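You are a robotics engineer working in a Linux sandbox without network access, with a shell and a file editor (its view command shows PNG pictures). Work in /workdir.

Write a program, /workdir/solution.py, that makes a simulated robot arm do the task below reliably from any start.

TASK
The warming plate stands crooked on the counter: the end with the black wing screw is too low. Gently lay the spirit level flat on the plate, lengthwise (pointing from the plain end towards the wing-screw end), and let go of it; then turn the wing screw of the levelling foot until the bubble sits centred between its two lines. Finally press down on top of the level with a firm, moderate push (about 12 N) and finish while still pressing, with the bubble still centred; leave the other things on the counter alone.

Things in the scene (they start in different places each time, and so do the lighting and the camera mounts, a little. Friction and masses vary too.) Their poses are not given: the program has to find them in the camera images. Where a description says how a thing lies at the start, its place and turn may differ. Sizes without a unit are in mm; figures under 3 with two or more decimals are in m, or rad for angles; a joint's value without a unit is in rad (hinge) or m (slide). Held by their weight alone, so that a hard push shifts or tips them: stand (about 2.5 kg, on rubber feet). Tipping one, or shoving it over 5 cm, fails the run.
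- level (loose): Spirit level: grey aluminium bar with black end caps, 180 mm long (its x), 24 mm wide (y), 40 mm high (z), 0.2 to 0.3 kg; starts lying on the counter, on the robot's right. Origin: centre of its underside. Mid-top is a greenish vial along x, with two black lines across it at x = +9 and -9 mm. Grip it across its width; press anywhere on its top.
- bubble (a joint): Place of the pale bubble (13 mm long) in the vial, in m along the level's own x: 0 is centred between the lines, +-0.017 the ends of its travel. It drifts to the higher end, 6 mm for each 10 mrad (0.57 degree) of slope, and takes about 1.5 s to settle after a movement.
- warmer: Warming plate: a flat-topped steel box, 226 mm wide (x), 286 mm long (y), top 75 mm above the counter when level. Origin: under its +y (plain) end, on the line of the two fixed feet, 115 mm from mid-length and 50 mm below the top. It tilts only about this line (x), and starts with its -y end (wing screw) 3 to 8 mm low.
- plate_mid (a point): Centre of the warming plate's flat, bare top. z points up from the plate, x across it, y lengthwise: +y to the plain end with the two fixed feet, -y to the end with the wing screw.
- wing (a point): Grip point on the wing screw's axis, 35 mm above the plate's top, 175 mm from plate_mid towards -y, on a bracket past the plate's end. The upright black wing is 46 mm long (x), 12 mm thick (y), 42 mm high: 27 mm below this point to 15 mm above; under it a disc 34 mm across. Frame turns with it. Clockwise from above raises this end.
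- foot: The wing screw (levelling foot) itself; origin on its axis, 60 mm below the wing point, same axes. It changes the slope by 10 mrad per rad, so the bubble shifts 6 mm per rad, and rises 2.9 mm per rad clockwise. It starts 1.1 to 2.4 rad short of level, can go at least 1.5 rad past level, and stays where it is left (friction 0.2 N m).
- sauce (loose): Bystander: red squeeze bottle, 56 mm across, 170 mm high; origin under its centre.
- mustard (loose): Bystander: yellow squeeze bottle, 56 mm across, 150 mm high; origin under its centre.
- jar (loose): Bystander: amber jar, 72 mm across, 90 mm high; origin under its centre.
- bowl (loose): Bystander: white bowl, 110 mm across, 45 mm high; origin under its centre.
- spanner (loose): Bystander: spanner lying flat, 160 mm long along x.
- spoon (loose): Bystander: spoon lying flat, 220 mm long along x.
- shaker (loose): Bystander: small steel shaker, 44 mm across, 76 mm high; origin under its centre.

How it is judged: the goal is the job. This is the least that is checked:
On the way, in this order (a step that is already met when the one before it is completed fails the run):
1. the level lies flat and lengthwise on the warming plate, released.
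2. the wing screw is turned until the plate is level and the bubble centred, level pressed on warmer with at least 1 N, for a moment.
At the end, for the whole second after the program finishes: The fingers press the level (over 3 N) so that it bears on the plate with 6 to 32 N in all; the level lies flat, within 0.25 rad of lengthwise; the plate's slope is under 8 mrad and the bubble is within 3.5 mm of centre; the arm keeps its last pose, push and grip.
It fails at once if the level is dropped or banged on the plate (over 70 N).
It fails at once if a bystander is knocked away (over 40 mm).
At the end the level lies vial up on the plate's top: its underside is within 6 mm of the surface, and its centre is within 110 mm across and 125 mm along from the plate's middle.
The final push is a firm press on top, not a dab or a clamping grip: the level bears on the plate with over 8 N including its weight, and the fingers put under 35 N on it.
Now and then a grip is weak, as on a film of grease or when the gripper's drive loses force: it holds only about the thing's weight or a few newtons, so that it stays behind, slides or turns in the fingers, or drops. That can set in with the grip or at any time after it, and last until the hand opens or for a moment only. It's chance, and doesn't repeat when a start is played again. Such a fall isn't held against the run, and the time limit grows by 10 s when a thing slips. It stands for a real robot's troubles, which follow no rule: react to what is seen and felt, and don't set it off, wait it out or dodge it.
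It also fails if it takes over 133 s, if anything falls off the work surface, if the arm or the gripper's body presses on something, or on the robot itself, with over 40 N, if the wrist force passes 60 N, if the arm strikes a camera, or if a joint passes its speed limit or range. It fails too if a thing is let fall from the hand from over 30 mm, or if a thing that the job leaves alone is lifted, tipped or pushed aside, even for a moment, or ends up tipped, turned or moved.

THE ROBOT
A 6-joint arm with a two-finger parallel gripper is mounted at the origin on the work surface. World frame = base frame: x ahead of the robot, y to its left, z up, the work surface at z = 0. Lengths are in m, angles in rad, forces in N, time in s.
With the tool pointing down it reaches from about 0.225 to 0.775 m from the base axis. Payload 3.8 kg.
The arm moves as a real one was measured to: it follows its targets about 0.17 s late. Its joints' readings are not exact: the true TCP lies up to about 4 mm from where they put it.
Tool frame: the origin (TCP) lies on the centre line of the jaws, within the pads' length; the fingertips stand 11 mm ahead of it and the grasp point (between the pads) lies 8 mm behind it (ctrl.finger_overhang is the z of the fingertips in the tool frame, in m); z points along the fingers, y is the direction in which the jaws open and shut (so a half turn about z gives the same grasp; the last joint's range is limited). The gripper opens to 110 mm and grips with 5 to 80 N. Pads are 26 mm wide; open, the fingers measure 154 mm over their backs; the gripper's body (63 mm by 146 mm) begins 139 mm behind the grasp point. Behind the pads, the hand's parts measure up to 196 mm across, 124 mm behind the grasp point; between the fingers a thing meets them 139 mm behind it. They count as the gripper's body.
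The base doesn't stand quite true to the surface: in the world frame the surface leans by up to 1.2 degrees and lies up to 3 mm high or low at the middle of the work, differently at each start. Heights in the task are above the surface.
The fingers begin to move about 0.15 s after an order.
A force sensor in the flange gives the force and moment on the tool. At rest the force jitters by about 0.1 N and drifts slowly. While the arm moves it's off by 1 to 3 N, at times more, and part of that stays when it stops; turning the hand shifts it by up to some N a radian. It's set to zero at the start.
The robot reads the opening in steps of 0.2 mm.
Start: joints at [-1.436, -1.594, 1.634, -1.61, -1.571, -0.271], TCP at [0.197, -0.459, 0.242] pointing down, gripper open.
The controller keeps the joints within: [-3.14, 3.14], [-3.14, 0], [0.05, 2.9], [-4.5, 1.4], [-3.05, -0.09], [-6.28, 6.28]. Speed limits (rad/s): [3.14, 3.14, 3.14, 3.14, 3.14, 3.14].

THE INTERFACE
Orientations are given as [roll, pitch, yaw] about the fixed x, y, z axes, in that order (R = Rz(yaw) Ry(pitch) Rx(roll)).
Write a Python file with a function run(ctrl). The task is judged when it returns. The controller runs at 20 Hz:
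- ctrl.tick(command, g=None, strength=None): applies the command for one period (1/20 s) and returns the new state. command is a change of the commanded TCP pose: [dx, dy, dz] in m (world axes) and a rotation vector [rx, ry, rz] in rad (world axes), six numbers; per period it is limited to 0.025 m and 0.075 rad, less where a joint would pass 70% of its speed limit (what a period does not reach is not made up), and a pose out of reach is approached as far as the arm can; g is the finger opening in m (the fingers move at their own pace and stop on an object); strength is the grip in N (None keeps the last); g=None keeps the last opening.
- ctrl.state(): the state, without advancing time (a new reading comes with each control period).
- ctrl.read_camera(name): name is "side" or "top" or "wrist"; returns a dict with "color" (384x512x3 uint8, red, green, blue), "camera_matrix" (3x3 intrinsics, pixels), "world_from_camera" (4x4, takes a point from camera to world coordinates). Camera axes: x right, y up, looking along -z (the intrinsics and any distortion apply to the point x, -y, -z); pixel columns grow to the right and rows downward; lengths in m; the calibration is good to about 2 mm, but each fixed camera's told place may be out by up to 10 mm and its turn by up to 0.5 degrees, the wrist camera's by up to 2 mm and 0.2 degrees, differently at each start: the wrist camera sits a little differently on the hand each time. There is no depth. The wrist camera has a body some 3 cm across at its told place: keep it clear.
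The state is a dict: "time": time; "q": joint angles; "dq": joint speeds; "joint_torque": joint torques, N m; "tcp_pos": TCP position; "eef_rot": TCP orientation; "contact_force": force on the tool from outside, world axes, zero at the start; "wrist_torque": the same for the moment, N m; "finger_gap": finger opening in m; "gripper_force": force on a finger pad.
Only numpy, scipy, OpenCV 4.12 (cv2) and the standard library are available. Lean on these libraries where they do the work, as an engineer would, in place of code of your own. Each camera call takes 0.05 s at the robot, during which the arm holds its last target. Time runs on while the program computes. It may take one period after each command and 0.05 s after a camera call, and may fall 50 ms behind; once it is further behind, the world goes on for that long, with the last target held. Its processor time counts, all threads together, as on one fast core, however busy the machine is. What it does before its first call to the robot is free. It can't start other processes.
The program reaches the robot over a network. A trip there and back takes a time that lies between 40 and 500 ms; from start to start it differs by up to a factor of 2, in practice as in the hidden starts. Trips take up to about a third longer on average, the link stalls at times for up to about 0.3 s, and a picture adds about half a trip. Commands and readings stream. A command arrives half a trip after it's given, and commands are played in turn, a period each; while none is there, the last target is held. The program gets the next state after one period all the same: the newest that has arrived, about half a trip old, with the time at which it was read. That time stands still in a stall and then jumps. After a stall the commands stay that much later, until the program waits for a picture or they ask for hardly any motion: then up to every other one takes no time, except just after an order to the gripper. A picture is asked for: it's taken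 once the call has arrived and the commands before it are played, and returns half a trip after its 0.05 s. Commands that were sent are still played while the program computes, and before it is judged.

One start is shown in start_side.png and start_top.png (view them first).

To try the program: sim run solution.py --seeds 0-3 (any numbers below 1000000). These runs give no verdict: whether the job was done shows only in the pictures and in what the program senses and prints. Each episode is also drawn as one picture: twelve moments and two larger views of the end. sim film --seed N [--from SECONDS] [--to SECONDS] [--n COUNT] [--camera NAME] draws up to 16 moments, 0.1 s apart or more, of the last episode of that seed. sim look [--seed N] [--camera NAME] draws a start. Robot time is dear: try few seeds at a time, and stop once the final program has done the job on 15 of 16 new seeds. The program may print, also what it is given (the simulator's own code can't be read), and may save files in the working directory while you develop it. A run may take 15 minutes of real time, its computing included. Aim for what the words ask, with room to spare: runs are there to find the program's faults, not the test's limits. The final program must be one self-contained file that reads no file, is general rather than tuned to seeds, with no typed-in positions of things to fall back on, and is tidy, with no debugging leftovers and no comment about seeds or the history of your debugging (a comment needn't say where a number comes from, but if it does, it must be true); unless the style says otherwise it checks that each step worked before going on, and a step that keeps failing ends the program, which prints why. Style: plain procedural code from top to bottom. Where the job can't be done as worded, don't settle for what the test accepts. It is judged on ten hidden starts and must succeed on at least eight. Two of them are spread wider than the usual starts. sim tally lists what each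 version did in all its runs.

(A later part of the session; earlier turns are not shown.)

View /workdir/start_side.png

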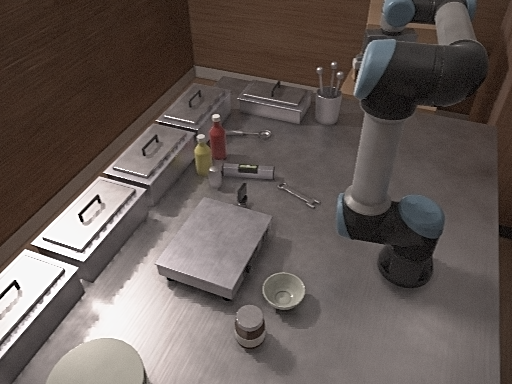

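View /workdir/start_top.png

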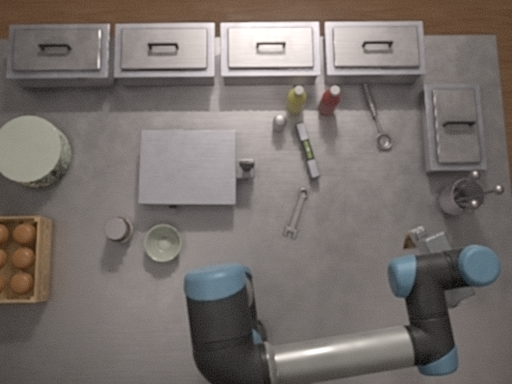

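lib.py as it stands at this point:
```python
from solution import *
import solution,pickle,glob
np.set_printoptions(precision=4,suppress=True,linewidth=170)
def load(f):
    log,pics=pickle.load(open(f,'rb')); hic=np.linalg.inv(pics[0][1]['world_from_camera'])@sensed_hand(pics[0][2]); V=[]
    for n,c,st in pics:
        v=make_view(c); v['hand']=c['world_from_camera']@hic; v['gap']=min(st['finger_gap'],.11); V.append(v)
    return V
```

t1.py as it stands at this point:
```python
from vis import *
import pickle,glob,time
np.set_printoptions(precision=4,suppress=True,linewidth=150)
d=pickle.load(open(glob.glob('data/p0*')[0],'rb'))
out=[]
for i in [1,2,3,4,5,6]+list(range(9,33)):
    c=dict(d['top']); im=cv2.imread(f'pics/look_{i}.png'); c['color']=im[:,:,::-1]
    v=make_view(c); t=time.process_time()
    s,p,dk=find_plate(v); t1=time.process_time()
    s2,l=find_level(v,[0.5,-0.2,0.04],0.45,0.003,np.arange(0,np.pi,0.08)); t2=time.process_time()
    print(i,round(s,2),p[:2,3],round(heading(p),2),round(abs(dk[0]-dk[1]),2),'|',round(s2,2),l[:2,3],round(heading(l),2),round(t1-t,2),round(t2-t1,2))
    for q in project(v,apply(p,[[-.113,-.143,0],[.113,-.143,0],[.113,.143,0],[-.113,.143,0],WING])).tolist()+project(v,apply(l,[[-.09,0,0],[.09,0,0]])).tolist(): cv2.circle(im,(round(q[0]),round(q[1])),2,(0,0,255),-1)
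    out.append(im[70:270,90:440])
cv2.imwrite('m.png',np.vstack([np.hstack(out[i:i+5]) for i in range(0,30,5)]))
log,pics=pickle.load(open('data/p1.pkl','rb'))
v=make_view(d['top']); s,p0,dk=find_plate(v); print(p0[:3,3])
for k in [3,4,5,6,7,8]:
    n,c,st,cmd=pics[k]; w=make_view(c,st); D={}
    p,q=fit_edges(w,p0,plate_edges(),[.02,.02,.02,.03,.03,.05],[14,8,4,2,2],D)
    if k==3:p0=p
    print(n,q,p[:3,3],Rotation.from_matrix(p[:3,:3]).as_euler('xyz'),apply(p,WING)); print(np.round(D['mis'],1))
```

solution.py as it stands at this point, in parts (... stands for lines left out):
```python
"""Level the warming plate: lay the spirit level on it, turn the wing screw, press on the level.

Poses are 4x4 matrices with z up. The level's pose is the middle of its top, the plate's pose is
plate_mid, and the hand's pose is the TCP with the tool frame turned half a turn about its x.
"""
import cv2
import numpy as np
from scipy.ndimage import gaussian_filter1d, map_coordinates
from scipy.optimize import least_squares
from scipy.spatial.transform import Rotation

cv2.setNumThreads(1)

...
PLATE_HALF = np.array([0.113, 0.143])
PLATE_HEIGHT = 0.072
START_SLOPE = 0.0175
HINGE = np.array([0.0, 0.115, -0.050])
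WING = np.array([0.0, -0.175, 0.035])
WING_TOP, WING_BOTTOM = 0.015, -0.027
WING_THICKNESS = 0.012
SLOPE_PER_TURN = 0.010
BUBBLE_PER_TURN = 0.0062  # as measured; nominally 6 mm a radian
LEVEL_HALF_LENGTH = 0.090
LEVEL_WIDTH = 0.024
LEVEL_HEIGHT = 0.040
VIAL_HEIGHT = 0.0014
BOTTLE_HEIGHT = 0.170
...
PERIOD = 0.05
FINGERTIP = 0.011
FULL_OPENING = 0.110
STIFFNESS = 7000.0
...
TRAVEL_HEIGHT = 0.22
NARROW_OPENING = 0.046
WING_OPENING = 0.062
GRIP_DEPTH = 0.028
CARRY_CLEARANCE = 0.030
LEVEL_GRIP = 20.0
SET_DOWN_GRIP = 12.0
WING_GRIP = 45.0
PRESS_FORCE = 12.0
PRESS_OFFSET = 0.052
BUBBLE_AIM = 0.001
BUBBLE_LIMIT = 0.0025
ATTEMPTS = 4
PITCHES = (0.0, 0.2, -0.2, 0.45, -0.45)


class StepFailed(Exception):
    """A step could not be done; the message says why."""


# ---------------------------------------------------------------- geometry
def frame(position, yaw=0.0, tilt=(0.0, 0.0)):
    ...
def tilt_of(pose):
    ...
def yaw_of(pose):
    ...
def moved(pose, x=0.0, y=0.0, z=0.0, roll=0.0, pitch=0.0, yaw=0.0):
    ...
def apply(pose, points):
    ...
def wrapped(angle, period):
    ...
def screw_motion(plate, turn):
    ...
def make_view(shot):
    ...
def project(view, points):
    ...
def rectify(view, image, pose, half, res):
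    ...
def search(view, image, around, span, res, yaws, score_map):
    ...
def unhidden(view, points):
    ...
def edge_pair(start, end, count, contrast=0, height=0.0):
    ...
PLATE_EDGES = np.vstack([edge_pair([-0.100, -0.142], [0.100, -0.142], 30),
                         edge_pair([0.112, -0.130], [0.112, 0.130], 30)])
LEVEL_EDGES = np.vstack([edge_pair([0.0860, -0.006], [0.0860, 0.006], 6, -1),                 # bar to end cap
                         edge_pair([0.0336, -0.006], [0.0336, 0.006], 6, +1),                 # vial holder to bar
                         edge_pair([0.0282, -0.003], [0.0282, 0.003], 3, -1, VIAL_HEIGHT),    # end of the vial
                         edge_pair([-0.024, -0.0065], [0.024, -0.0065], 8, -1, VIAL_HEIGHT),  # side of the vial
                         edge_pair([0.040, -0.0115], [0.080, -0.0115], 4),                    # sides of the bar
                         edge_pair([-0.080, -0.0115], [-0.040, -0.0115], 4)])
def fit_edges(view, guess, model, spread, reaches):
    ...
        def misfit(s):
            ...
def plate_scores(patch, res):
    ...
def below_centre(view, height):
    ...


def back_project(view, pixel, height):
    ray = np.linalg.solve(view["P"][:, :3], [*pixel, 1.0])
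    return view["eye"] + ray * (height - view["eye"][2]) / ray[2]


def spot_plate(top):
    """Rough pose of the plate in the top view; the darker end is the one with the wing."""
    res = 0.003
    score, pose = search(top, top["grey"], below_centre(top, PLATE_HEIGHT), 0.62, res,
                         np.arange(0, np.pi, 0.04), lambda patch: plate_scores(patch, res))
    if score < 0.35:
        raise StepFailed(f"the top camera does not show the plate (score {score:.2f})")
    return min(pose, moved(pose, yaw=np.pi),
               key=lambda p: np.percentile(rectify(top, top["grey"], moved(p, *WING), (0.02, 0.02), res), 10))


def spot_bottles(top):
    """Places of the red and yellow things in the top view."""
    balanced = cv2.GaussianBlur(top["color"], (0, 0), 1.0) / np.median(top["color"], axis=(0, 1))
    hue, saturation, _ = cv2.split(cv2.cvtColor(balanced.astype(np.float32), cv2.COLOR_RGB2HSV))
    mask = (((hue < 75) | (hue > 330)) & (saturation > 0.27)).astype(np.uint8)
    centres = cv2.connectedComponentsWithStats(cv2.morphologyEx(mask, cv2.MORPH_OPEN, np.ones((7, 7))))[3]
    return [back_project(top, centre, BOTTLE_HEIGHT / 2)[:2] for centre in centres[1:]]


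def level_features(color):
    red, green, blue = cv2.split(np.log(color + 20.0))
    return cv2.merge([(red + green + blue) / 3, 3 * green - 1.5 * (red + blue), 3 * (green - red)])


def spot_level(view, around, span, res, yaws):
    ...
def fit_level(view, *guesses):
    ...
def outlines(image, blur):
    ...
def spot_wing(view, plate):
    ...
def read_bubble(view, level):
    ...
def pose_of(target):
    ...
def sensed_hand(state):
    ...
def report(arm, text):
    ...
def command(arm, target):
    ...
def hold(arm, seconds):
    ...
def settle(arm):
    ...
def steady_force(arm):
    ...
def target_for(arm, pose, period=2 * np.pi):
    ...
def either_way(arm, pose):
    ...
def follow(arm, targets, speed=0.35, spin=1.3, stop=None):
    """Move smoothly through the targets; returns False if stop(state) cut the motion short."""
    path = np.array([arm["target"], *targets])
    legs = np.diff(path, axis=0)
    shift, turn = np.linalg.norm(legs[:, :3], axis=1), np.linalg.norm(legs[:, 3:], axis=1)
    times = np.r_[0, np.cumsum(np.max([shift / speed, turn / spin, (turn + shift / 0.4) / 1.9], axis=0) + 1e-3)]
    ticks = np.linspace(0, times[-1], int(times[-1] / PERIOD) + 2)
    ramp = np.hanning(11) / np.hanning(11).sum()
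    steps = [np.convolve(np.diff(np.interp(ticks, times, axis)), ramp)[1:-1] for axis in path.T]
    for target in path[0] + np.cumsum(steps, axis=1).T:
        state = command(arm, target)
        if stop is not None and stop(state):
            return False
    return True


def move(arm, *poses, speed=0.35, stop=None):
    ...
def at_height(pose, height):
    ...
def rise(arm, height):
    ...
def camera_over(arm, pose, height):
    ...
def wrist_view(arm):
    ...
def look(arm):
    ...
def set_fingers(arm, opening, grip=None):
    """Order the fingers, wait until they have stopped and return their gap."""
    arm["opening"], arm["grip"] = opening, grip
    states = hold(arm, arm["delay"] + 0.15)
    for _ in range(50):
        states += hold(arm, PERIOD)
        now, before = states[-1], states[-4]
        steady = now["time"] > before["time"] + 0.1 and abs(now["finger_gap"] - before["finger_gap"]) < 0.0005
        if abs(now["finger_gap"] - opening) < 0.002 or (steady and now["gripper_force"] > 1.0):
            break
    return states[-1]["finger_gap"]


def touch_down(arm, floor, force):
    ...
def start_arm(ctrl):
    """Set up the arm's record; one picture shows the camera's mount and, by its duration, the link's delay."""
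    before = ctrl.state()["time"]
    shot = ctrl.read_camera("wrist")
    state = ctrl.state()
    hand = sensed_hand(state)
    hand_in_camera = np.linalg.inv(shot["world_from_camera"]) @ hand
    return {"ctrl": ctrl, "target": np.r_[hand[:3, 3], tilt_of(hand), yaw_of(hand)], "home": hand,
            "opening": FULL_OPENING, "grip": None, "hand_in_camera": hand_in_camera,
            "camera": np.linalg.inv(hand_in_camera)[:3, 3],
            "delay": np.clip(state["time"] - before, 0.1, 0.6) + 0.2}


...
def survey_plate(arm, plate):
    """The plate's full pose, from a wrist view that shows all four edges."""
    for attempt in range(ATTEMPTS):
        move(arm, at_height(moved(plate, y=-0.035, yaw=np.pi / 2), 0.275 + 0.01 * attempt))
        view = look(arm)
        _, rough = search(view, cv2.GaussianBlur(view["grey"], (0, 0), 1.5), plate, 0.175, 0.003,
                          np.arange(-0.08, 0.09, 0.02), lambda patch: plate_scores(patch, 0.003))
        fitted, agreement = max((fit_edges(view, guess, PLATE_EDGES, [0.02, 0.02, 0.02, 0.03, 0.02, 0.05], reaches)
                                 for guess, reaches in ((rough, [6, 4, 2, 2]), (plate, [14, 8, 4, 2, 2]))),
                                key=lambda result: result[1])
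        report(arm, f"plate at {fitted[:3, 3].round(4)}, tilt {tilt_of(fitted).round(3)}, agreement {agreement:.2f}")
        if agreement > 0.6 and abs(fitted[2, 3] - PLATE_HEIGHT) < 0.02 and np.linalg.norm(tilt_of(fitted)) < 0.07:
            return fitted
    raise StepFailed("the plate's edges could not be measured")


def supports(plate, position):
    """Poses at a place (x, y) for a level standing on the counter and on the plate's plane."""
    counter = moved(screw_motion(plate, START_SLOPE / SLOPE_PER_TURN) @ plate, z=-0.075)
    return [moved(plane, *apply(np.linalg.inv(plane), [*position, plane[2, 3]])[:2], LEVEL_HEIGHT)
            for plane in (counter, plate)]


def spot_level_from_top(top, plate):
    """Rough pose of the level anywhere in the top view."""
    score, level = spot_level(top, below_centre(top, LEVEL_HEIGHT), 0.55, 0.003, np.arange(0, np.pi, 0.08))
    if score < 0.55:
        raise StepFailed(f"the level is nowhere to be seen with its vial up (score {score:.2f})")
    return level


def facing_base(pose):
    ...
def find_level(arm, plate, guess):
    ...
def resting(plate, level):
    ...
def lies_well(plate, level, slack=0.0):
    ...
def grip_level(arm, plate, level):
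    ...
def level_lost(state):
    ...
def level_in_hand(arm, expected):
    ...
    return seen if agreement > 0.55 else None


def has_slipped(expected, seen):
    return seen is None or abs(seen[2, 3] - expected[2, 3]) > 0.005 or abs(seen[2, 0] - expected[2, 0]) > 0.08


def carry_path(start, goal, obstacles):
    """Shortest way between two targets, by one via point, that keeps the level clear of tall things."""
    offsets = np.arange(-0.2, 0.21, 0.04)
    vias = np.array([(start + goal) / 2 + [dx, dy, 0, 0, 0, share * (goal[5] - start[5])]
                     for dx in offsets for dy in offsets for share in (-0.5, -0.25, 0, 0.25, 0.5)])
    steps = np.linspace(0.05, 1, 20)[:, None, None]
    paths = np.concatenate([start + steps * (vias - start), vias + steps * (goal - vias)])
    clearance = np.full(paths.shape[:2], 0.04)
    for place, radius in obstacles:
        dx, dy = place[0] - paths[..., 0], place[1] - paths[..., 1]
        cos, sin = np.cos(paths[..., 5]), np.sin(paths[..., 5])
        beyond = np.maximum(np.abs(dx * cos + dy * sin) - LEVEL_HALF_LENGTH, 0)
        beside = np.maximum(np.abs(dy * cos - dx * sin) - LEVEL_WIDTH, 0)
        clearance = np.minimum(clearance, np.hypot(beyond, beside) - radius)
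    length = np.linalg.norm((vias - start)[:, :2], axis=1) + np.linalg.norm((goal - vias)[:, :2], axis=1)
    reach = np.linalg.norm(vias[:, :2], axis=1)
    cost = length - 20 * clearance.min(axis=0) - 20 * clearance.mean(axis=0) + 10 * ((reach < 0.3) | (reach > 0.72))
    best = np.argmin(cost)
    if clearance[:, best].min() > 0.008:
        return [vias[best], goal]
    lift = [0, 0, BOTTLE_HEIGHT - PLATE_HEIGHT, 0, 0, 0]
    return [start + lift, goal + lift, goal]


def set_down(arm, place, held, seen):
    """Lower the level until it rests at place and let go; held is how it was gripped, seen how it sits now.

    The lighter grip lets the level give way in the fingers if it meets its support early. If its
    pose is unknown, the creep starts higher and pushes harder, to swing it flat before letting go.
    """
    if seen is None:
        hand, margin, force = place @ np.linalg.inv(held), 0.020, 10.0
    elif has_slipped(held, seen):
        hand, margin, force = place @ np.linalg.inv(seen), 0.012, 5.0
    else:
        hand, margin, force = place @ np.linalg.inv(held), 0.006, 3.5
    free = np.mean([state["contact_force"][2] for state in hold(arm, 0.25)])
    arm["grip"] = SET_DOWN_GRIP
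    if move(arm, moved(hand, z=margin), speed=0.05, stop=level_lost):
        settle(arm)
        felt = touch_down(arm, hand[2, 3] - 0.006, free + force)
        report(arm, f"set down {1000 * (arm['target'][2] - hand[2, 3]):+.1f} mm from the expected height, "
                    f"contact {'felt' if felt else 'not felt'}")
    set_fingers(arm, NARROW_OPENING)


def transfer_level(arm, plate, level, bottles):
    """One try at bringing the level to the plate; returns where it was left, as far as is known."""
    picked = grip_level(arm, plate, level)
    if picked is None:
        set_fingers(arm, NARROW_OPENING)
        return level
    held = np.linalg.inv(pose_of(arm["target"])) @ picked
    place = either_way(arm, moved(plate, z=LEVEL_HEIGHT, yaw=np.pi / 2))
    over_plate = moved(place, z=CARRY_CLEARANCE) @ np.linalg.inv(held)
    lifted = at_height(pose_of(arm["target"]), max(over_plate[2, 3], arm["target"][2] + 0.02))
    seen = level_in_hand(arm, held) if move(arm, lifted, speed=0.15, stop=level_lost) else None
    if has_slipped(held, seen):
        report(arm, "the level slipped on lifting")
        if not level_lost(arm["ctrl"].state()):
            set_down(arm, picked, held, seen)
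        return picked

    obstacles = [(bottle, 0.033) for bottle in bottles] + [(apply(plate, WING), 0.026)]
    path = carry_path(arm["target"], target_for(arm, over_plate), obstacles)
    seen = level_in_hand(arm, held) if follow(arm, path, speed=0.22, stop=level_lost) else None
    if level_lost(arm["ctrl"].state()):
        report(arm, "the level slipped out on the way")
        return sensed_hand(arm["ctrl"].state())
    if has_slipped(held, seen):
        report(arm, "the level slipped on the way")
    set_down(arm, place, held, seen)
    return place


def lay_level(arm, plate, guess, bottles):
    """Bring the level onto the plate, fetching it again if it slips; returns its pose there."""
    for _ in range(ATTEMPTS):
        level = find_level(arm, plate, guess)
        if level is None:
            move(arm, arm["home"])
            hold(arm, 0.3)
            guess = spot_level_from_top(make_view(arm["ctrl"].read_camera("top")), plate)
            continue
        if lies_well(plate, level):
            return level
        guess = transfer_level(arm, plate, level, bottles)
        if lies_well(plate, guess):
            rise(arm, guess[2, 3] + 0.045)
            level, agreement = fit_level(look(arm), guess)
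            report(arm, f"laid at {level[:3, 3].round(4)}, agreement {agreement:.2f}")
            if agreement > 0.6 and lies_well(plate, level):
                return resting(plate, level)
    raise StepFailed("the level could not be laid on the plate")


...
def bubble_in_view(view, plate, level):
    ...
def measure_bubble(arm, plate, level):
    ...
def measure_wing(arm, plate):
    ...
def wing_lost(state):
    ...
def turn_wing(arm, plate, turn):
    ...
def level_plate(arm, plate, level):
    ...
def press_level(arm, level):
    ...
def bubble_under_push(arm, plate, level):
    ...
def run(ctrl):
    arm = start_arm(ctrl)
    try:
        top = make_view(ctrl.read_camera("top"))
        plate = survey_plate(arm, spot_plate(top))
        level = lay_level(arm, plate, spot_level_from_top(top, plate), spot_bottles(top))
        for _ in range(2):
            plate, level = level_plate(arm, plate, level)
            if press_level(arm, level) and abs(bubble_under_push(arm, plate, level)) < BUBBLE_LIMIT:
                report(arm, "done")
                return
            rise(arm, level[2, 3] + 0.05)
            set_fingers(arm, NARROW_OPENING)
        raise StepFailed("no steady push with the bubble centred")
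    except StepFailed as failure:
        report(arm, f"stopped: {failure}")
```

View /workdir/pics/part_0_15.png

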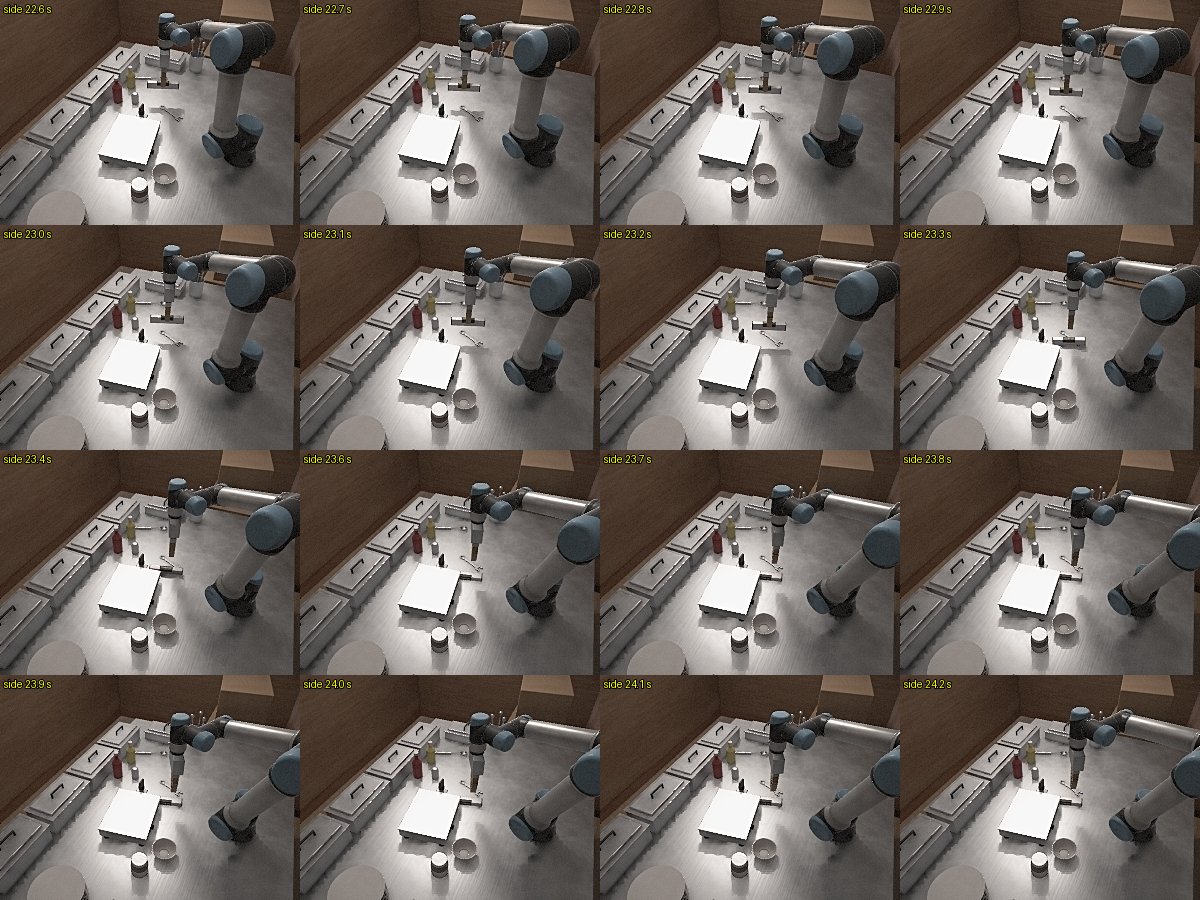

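```bash
cd /workdir; python3 - <<'E'
s=open('solution.py').read()
def rep(a,b):
    global s
    assert s.count(a)==1,a
    s=s.replace(a,b)
def between(a,b,new):
    global s
    i=s.index(a); j=s.index(b,i); s=s[:i]+new+s[j:]
between("def carry_path","def set_down",'''def clearance(targets, obstacles):
    """Room (up to 40 mm) between the carried level at each target and the nearest (place, radius) obstacle."""
    room = np.full(len(targets), 0.04)
    cos, sin = np.cos(targets[:, 5]), np.sin(targets[:, 5])
    for place, radius in obstacles:
        dx, dy = (place[:2] - targets[:, :2]).T
        beyond = np.maximum(np.abs(dx * cos + dy * sin) - LEVEL_HALF_LENGTH, 0)
        beside = np.maximum(np.abs(dy * cos - dx * sin) - LEVEL_WIDTH, 0)
        room = np.minimum(room, np.hypot(beyond, beside) - radius)
    return room


def carry_path(start, goal, obstacles):
    """Three targets: turn the level lengthwise, bring it past the wing onto the plate, shift it to the goal.

    Travelling low and lengthwise, a level that falls is likeliest to land upright. If the tall things
    leave no room for that, the path goes over them.
    """
    across = np.array([-np.sin(goal[5]), np.cos(goal[5]), 0, 0, 0, 0])
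    offsets = np.arange(-0.2, 0.21, 0.04)
    options = []
    for dx, dy, side in itertools.product(offsets, offsets, (-0.085, 0.0, 0.085)):
        path = np.array([start, [start[0] + dx, start[1] + dy, *goal[2:]], goal + side * across, goal])
        if 0.3 < np.hypot(*path[1, :2]) < 0.72:
            room = clearance(np.linspace(path[:-1], path[1:], 16, axis=1).reshape(-1, 6), obstacles)
            legs = np.diff(path, axis=0)
            effort = np.linalg.norm(legs[:, :2], axis=1) @ [2, 1, 1] + abs(legs[1] @ across)
            if room.min() > min(0.01, room[0] - 0.001):
                options.append((effort - 20 * (room.min() + room.mean()), path[1:]))
    lift = [0, 0, BOTTLE_HEIGHT - PLATE_HEIGHT, 0, 0, 0]
    return min(options, key=lambda option: option[0])[1] if options else [start + lift, goal + lift, goal]


''')
rep("import cv2\n","import itertools\n\nimport cv2\n")
rep("follow(arm, path, speed=0.22, stop=level_lost)","follow(arm, path, [0.12, 0.22, 0.12], stop=level_lost)")
rep('"""Move smoothly through the targets; returns False if stop(state) cut the motion short."""','"""Move smoothly through the targets, at one speed or one a leg; returns False if stop(state) cut it short."""')
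rep('''        steady = now["time"] > before["time"] + 0.1 and abs(now["finger_gap"] - before["finger_gap"]) < 0.0005
        if abs(now["finger_gap"] - opening) < 0.002 or (steady and now["gripper_force"] > 1.0):
''','''        steady = now["time"] > before["time"] + 0.1 and abs(now["finger_gap"] - before["finger_gap"]) < 0.0005
        gripping = steady and now["finger_gap"] > opening and now["gripper_force"] > 1.0
        if gripping or abs(now["finger_gap"] - opening) < 0.002:
''')
rep("0.1, 0.6) + 0.2}","0.1, 0.7) + 0.25}")
rep("np.linalg.norm(tilt_of(fitted)) < 0.07","np.linalg.norm(tilt_of(fitted)) < 0.1")
rep("if score < 0.55:","if score < 0.65:")
rep('''        plate = survey_plate(arm, spot_plate(top))
        level = lay_level(arm, plate, spot_level_from_top(top, plate), spot_bottles(top))
''','''        rough_plate = spot_plate(top)
        plate = survey_plate(arm, rough_plate)
        top_camera_error = (rough_plate - plate)[:2, 3]
        bottles = [place - top_camera_error for place in spot_bottles(top)]
        level = lay_level(arm, plate, spot_level_from_top(top), bottles)
''')
rep("def spot_level_from_top(top, plate):","def spot_level_from_top(top):")
rep('read_camera("top")), plate)','read_camera("top")))')
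rep('''returns its pose there."""
    for _ in range(ATTEMPTS):''','''returns its pose there."""
    for _ in range(FETCH_ATTEMPTS):''')
rep("ATTEMPTS = 4\n","ATTEMPTS = 4\nFETCH_ATTEMPTS = 6\n")
rep('''    return [back_project(top, centre, BOTTLE_HEIGHT / 2)[:2] for centre in centres[1:]]''','''    places = [back_project(top, centre, BOTTLE_HEIGHT / 2)[:2] for centre in centres[1:]]
    return [place for place in places if np.linalg.norm(place) < 0.9]''')
rep('"""Places of the red and yellow things in the top view."""','"""Places of the red and yellow things that the top view shows near the arm\'s reach."""')
open('solution.py','w').write(s)
E
for s in $(seq 30 59); do sim look --seed $s --camera top; done >/dev/null
cat > t6.py <<'E'
from lib import *
import time
d=pickle.load(open(glob.glob('data/p0*')[0],'rb')); out=[]
for i in [1,2,3,4,5,6]+list(range(9,63)):
    c=dict(d['top']); im=cv2.imread(f'pics/look_{i}.png'); c['color']=im[:,:,::-1].copy(); v=make_view(c)
    p=spot_plate(v); sc,l=spot_level(v, below_centre(v, LEVEL_HEIGHT), 0.55, 0.003, np.arange(0, np.pi, 0.08)); b=spot_bottles(v)
    st=np.r_[l[:2,3],.13,0,0,yaw_of(l)]; g=np.r_[p[:2,3],.13,0,0,yaw_of(l)+wrapped(yaw_of(p)+np.pi/2-yaw_of(l),np.pi)]
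    ob=[(x,0.033) for x in b]+[(apply(p,WING),.026)]; t=time.process_time()
    path=np.array([st,*carry_path(st,g,ob)]); t=time.process_time()-t
    pts=np.linspace(path[:-1],path[1:],6,axis=1).reshape(-1,6)
    print(i,round(sc,2),len(b),'HIGH' if path[1,2]>.2 else '',clearance(pts,ob).min().round(3),round(t,2),end=' | ')
    for q in pts:
        e=project(v,apply(pose_of(q),[[-.09,0,-.03],[.09,0,-.03]])).round().astype(int); cv2.line(im,tuple(e[0].tolist()),tuple(e[1].tolist()),(255,0,0))
    for x in b: cv2.circle(im,tuple(project(v,[*x,.085]).round().astype(int).tolist()),10,(0,255,0))
    cv2.circle(im,tuple(project(v,apply(p,WING)).round().astype(int).tolist()),3,(0,0,255),-1)
    out.append(im[75:255,110:410])
cv2.imwrite('m.png',np.vstack([np.hstack(out[i:i+6]) for i in range(0,60,6)]))
E
python3 t6.py
```

View /workdir/m.png

```text
1 0.87 4  0.04 0.03 | 2 0.8 3  0.036 0.02 | 3 0.83 4  0.037 0.02 | 4 0.86 4  0.04 0.03 | 5 0.88 3  0.04 0.02 | 6 0.81 4  0.04 0.01 | 9 0.83 3  0.04 0.02 | 10 0.86 3  0.035 0.02 | 11 0.79 3  0.021 0.02 | 12 0.87 4  0.038 0.03 | 13 0.85 3  0.008 0.02 | 14 0.85 3  0.04 0.02 | 15 0.83 3  0.024 0.02 | 16 0.82 3  0.04 0.02 | 17 0.76 3  0.039 0.02 | 18 0.73 3  0.033 0.02 | 19 0.87 3  0.04 0.02 | 20 0.85 4  0.022 0.02 | 21 0.84 3  0.039 0.02 | 22 0.83 3  0.034 0.01 | 23 0.86 3  0.035 0.02 | 24 0.88 3  0.04 0.02 | 25 0.82 4  0.04 0.02 | 26 0.8 3  0.04 0.02 | 27 0.85 3  0.04 0.02 | 28 0.68 3  0.019 0.01 | 29 0.84 3  0.04 0.02 | 30 0.88 3  0.034 0.01 | 31 0.77 3  0.04 0.02 | 32 0.85 4  0.04 0.02 | 33 0.84 3  0.04 0.02 | 34 0.89 3  0.038 0.02 | 35 0.88 6  0.04 0.03 | 36 0.88 4  0.038 0.02 | 37 0.68 3  0.019 0.02 | 38 0.87 3  0.04 0.02 | 39 0.85 2  0.038 0.02 | 40 0.85 4  0.04 0.02 | 41 0.77 3  0.04 0.02 | 42 0.72 3  0.012 0.02 | 43 0.85 5  0.04 0.03 | 44 0.82 1  0.04 0.02 | 45 0.83 2  0.037 0.02 | 46 0.86 4  0.04 0.03 | 47 0.82 4  0.03 0.02 | 48 0.81 2  0.04 0.02 | 49 0.8 3  0.04 0.02 | 50 0.86 4  0.04 0.02 | 51 0.84 4  0.037 0.02 | 52 0.85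 4  0.04 0.02 | 53 0.86 3  0.032 0.02 | 54 0.82 4  0.037 0.02 | 55 0.87 3  0.04 0.02 | 56 0.74 3  0.037 0.01 | 57 0.82 3  0.04 0.02 | 58 0.87 3  0.026 0.02 | 59 0.86 3  0.039 0.02 | 60 0.87 3  0.037 0.01 | 61 0.85 3  0.04 0.02 | 62 0.82 4  0.04 0.02 |
```

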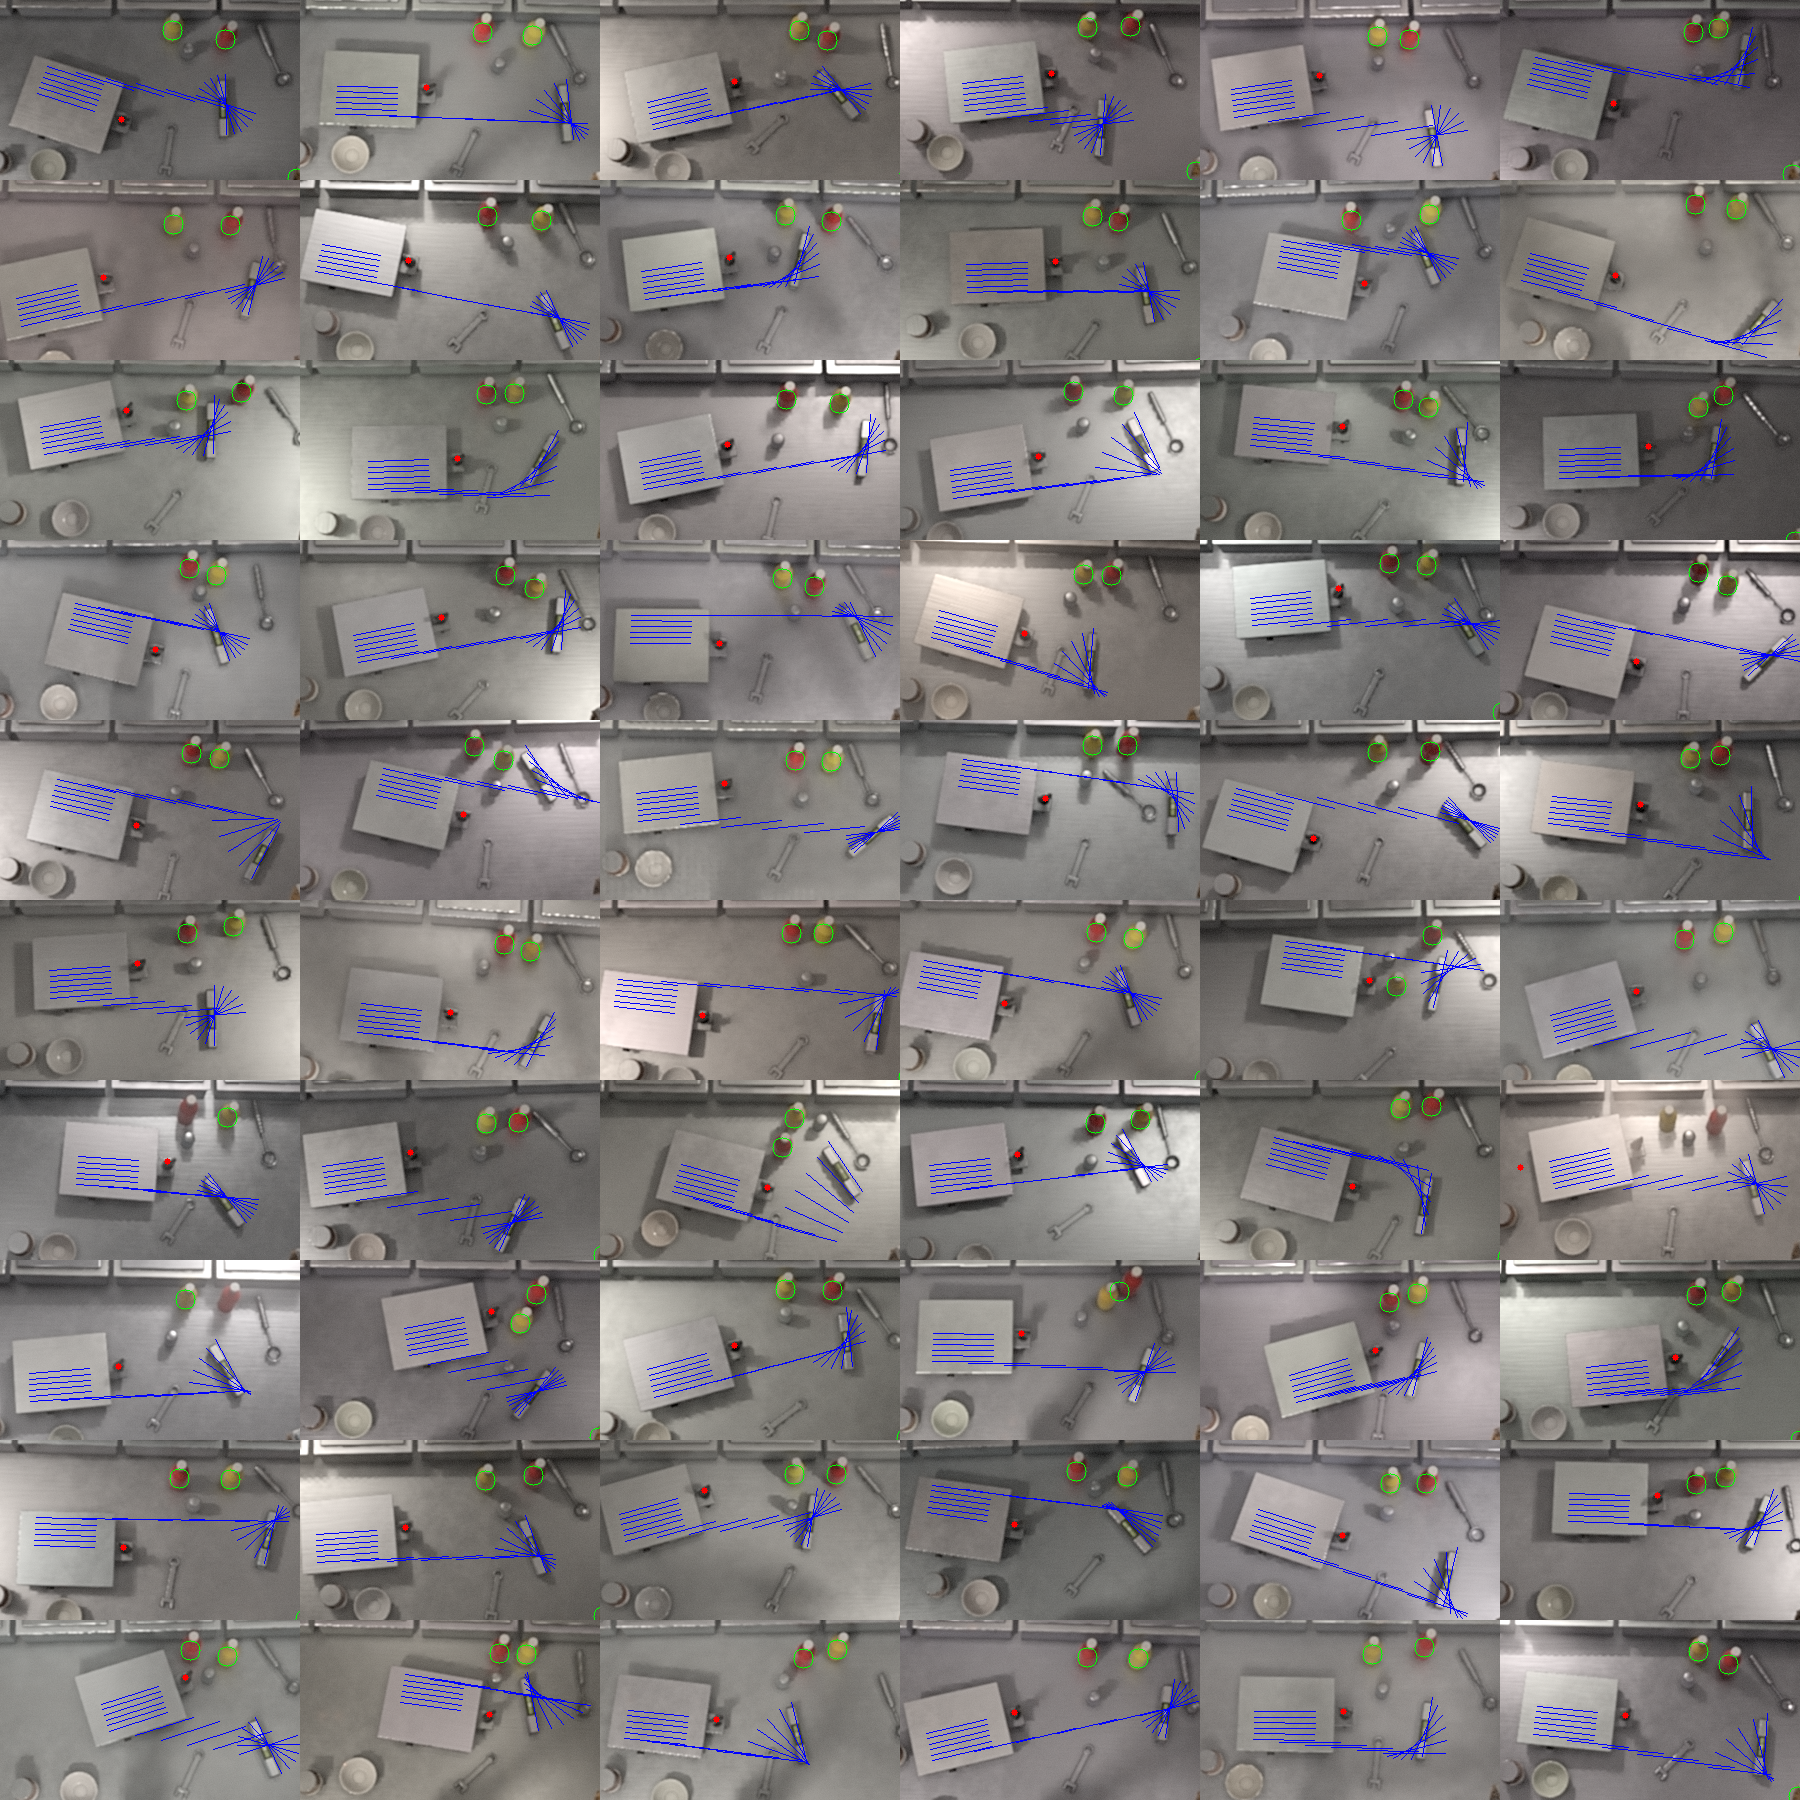

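```bash
cd /workdir; python3 - <<'E'
s=open('solution.py').read()
def rep(a,b):
    global s
    assert s.count(a)==1,a
    s=s.replace(a,b)
def between(a,b,new):
    global s
    i=s.index(a); j=s.index(b,i); s=s[:i]+new+s[j:]
rep("if score < 0.65:","if score < 0.5:")
between("def spot_plate(top)","def level_features",'''def wing_contrast(view, plate):
    """How much darker than its surroundings the picture is where the wing should be."""
    patch = rectify(view, view["grey"], moved(plate, *WING), (0.06, 0.06), 0.003)
    dark = cv2.morphologyEx(patch, cv2.MORPH_BLACKHAT, np.ones((15, 15)))
    return np.percentile(dark[13:-13, 13:-13], 85)


def spot_plate(top, side):
    """Rough pose of the plate in the top view; both fixed views vote on which end has the wing."""
    res = 0.003
    score, pose = search(top, top["grey"], below_centre(top, PLATE_HEIGHT), 0.62, res,
                         np.arange(0, np.pi, 0.04), lambda patch: plate_scores(patch, res))
    if score < 0.35:
        raise StepFailed(f"the top camera does not show the plate (score {score:.2f})")
    return max(pose, moved(pose, yaw=np.pi), key=lambda p: wing_contrast(top, p) * wing_contrast(side, p))


def spot_bottles(top):
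    """Places of the red and yellow things that the top view shows near the arm's reach."""
    background = cv2.medianBlur(top["color"].astype(np.uint8), 61)
    red, green, blue = cv2.split(cv2.GaussianBlur(top["color"], (0, 0), 1.0) - background)
    places = []
    for hue in (red - green > green - blue, red - green <= green - blue):
        mask = cv2.morphologyEx(np.uint8(hue & (red - blue > 24)), cv2.MORPH_OPEN, np.ones((7, 7)))
        places += [back_project(top, centre, BOTTLE_HEIGHT / 2)[:2]
                   for centre in cv2.connectedComponentsWithStats(mask)[3][1:]]
    return [place for place in places if np.linalg.norm(place) < 0.9]


''')
rep("rough_plate = spot_plate(top)",'rough_plate = spot_plate(top, make_view(ctrl.read_camera("side")))')
open('solution.py','w').write(s)
E
for s in $(seq 0 59); do sim look --seed $s --camera side; done | sed -n '1p;$p'
sed -i "s/^d=pickle/k=62\nd=pickle/; s/p=spot_plate(v);/k+=1; sd=make_view(dict(d['side'],color=cv2.imread(f'pics\/look_{k}.png')[:,:,::-1].copy())); p=spot_plate(v,sd); q=moved(p,yaw=np.pi); W=np.round([wing_contrast(a,b) for a in (v,sd) for b in (p,q)],2);/; s/print(i,round.*/print(k-63,round(yaw_of(p),2),W,len(b),end=' | ')/" t6.py; python3 t6.py
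```

View /workdir/m.png

```text
picture: /workdir/pics/look_63.png
picture: /workdir/pics/look_122.png
0 -0.3 [0.63 0.07 0.61 0.18] 4 | 1 -0.02 [0.48 0.04 0.51 0.61] 8 | 2 0.24 [0.71 0.03 0.17 0.04] 4 | 3 0.12 [0.93 0.03 0.74 0.6 ] 6 | 4 0.16 [0.6  0.03 0.6  0.56] 6 | 5 -0.22 [0.53 0.05 0.42 0.22] 5 | 6 0.24 [0.45 0.04 0.82 0.86] 5 | 7 -0.18 [1.14 0.02 0.76 0.7 ] 6 | 8 0.16 [0.57 0.12 0.32 0.1 ] 7 | 9 0.04 [0.66 0.04 0.38 0.3 ] 5 | 10 -0.18 [0.39 0.03 0.22 0.07] 8 | 11 -0.26 [0.67 0.04 0.05 0.18] 8 | 12 0.2 [0.59 0.06 0.29 0.06] 7 | 13 0.04 [0.56 0.02 0.52 0.13] 3 | 14 0.2 [1.06 0.27 0.8  0.5 ] 6 | 15 0.16 [0.69 0.21 1.46 0.49] 5 | 16 -0.1 [0.64 0.06 0.08 0.1 ] 8 | 17 0.04 [0.34 0.06 0.46 0.17] 3 | 18 -0.22 [0.6  0.02 0.3  0.11] 8 | 19 0.2 [0.57 0.09 0.39 0.45] 5 | 20 0.0 [0.59 0.08 0.22 0.07] 10 | 21 -0.26 [0.58 0.02 0.27 0.21] 6 | 22 0.12 [0.79 0.02 0.19 0.1 ] 7 | 23 -0.22 [0.95 0.05 0.96 0.74] 3 | 24 -0.22 [0.67 0.02 0.88 0.24] 4 | 25 -0.22 [0.64 0.09 0.43 0.81] 2 | 26 0.12 [0.39 0.04 0.13 0.04] 9 | 27 -0.14 [0.97 0.03 0.54 0.76] 7 | 28 -0.26 [0.88 0.1  1.43 0.26] 4 | 29 -0.1 [0.88 0.02 0.3  0.08] 5 | 30 0.08 [0.62 0.06 0.55 0.13] 6 | 31 -0.1 [0.74 0.04 0.28 0.08] 7 | 32 -0.1 [0.85 0.02 0.36 0.08] 3 | 33 -0.18 [0.57 0.04 0.48 0.51] 6 | 34 -0.14 [0.61 0.17 0.35 0.15] 4 | 35 0.28 [0.41 0.04 0.26 0.03] 6 | 36 -0.06 [0.64 0.03 0.42 0.45] 4 | 37 0.16 [0.38 0.06 0.27 0.18] 2 | 38 -0.26 [0.76 0.2  1.25 1.06] 4 | 39 0.12 [0.87 0.19 0.68 0.12] 5 | 40 -0.26 [0.48 0.04 0.37 0.24] 3 | 41 0.24 [0.34 0.04 0.33 0.16] 4 | 42 0.08 [0.44 0.13 0.81 0.48] 5 | 43 0.2 [0.46 0.07 0.51 0.16] 7 | 44 0.28 [1.   0.03 0.46 0.14] 4 | 45 0.0 [0.45 0.04 0.06 0.55] 9 | 46 0.28 [0.58 0.04 0.34 0.12] 10 | 47 0.12 [0.89 0.04 0.59 0.13] 5 | 48 -0.02 [0.79 0.04 0.02 0.02] 4 | 49 0.08 [0.68 0.01 0.04 0.07] 5 | 50 0.28 [0.7  0.07 0.06 0.08] 5 | 51 -0.14 [0.5  0.05 0.3  0.25] 6 | 52 -0.3 [0.72 0.04 0.48 0.34] 8 | 53 -0.02 [0.59 0.08 0.72 0.12] 6 | 54 0.32 [0.49 0.04 0.08 0.01] 8 | 55 -0.14 [0.53 0.04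 0.6  0.39] 7 | 56 -0.1 [0.53 0.03 0.05 0.03] 6 | 57 0.24 [0.52 0.31 0.46 0.37] 7 | 58 0.0 [0.41 0.03 0.85 0.76] 5 | 59 -0.1 [0.63 0.02 0.24 0.12] 10 |
```

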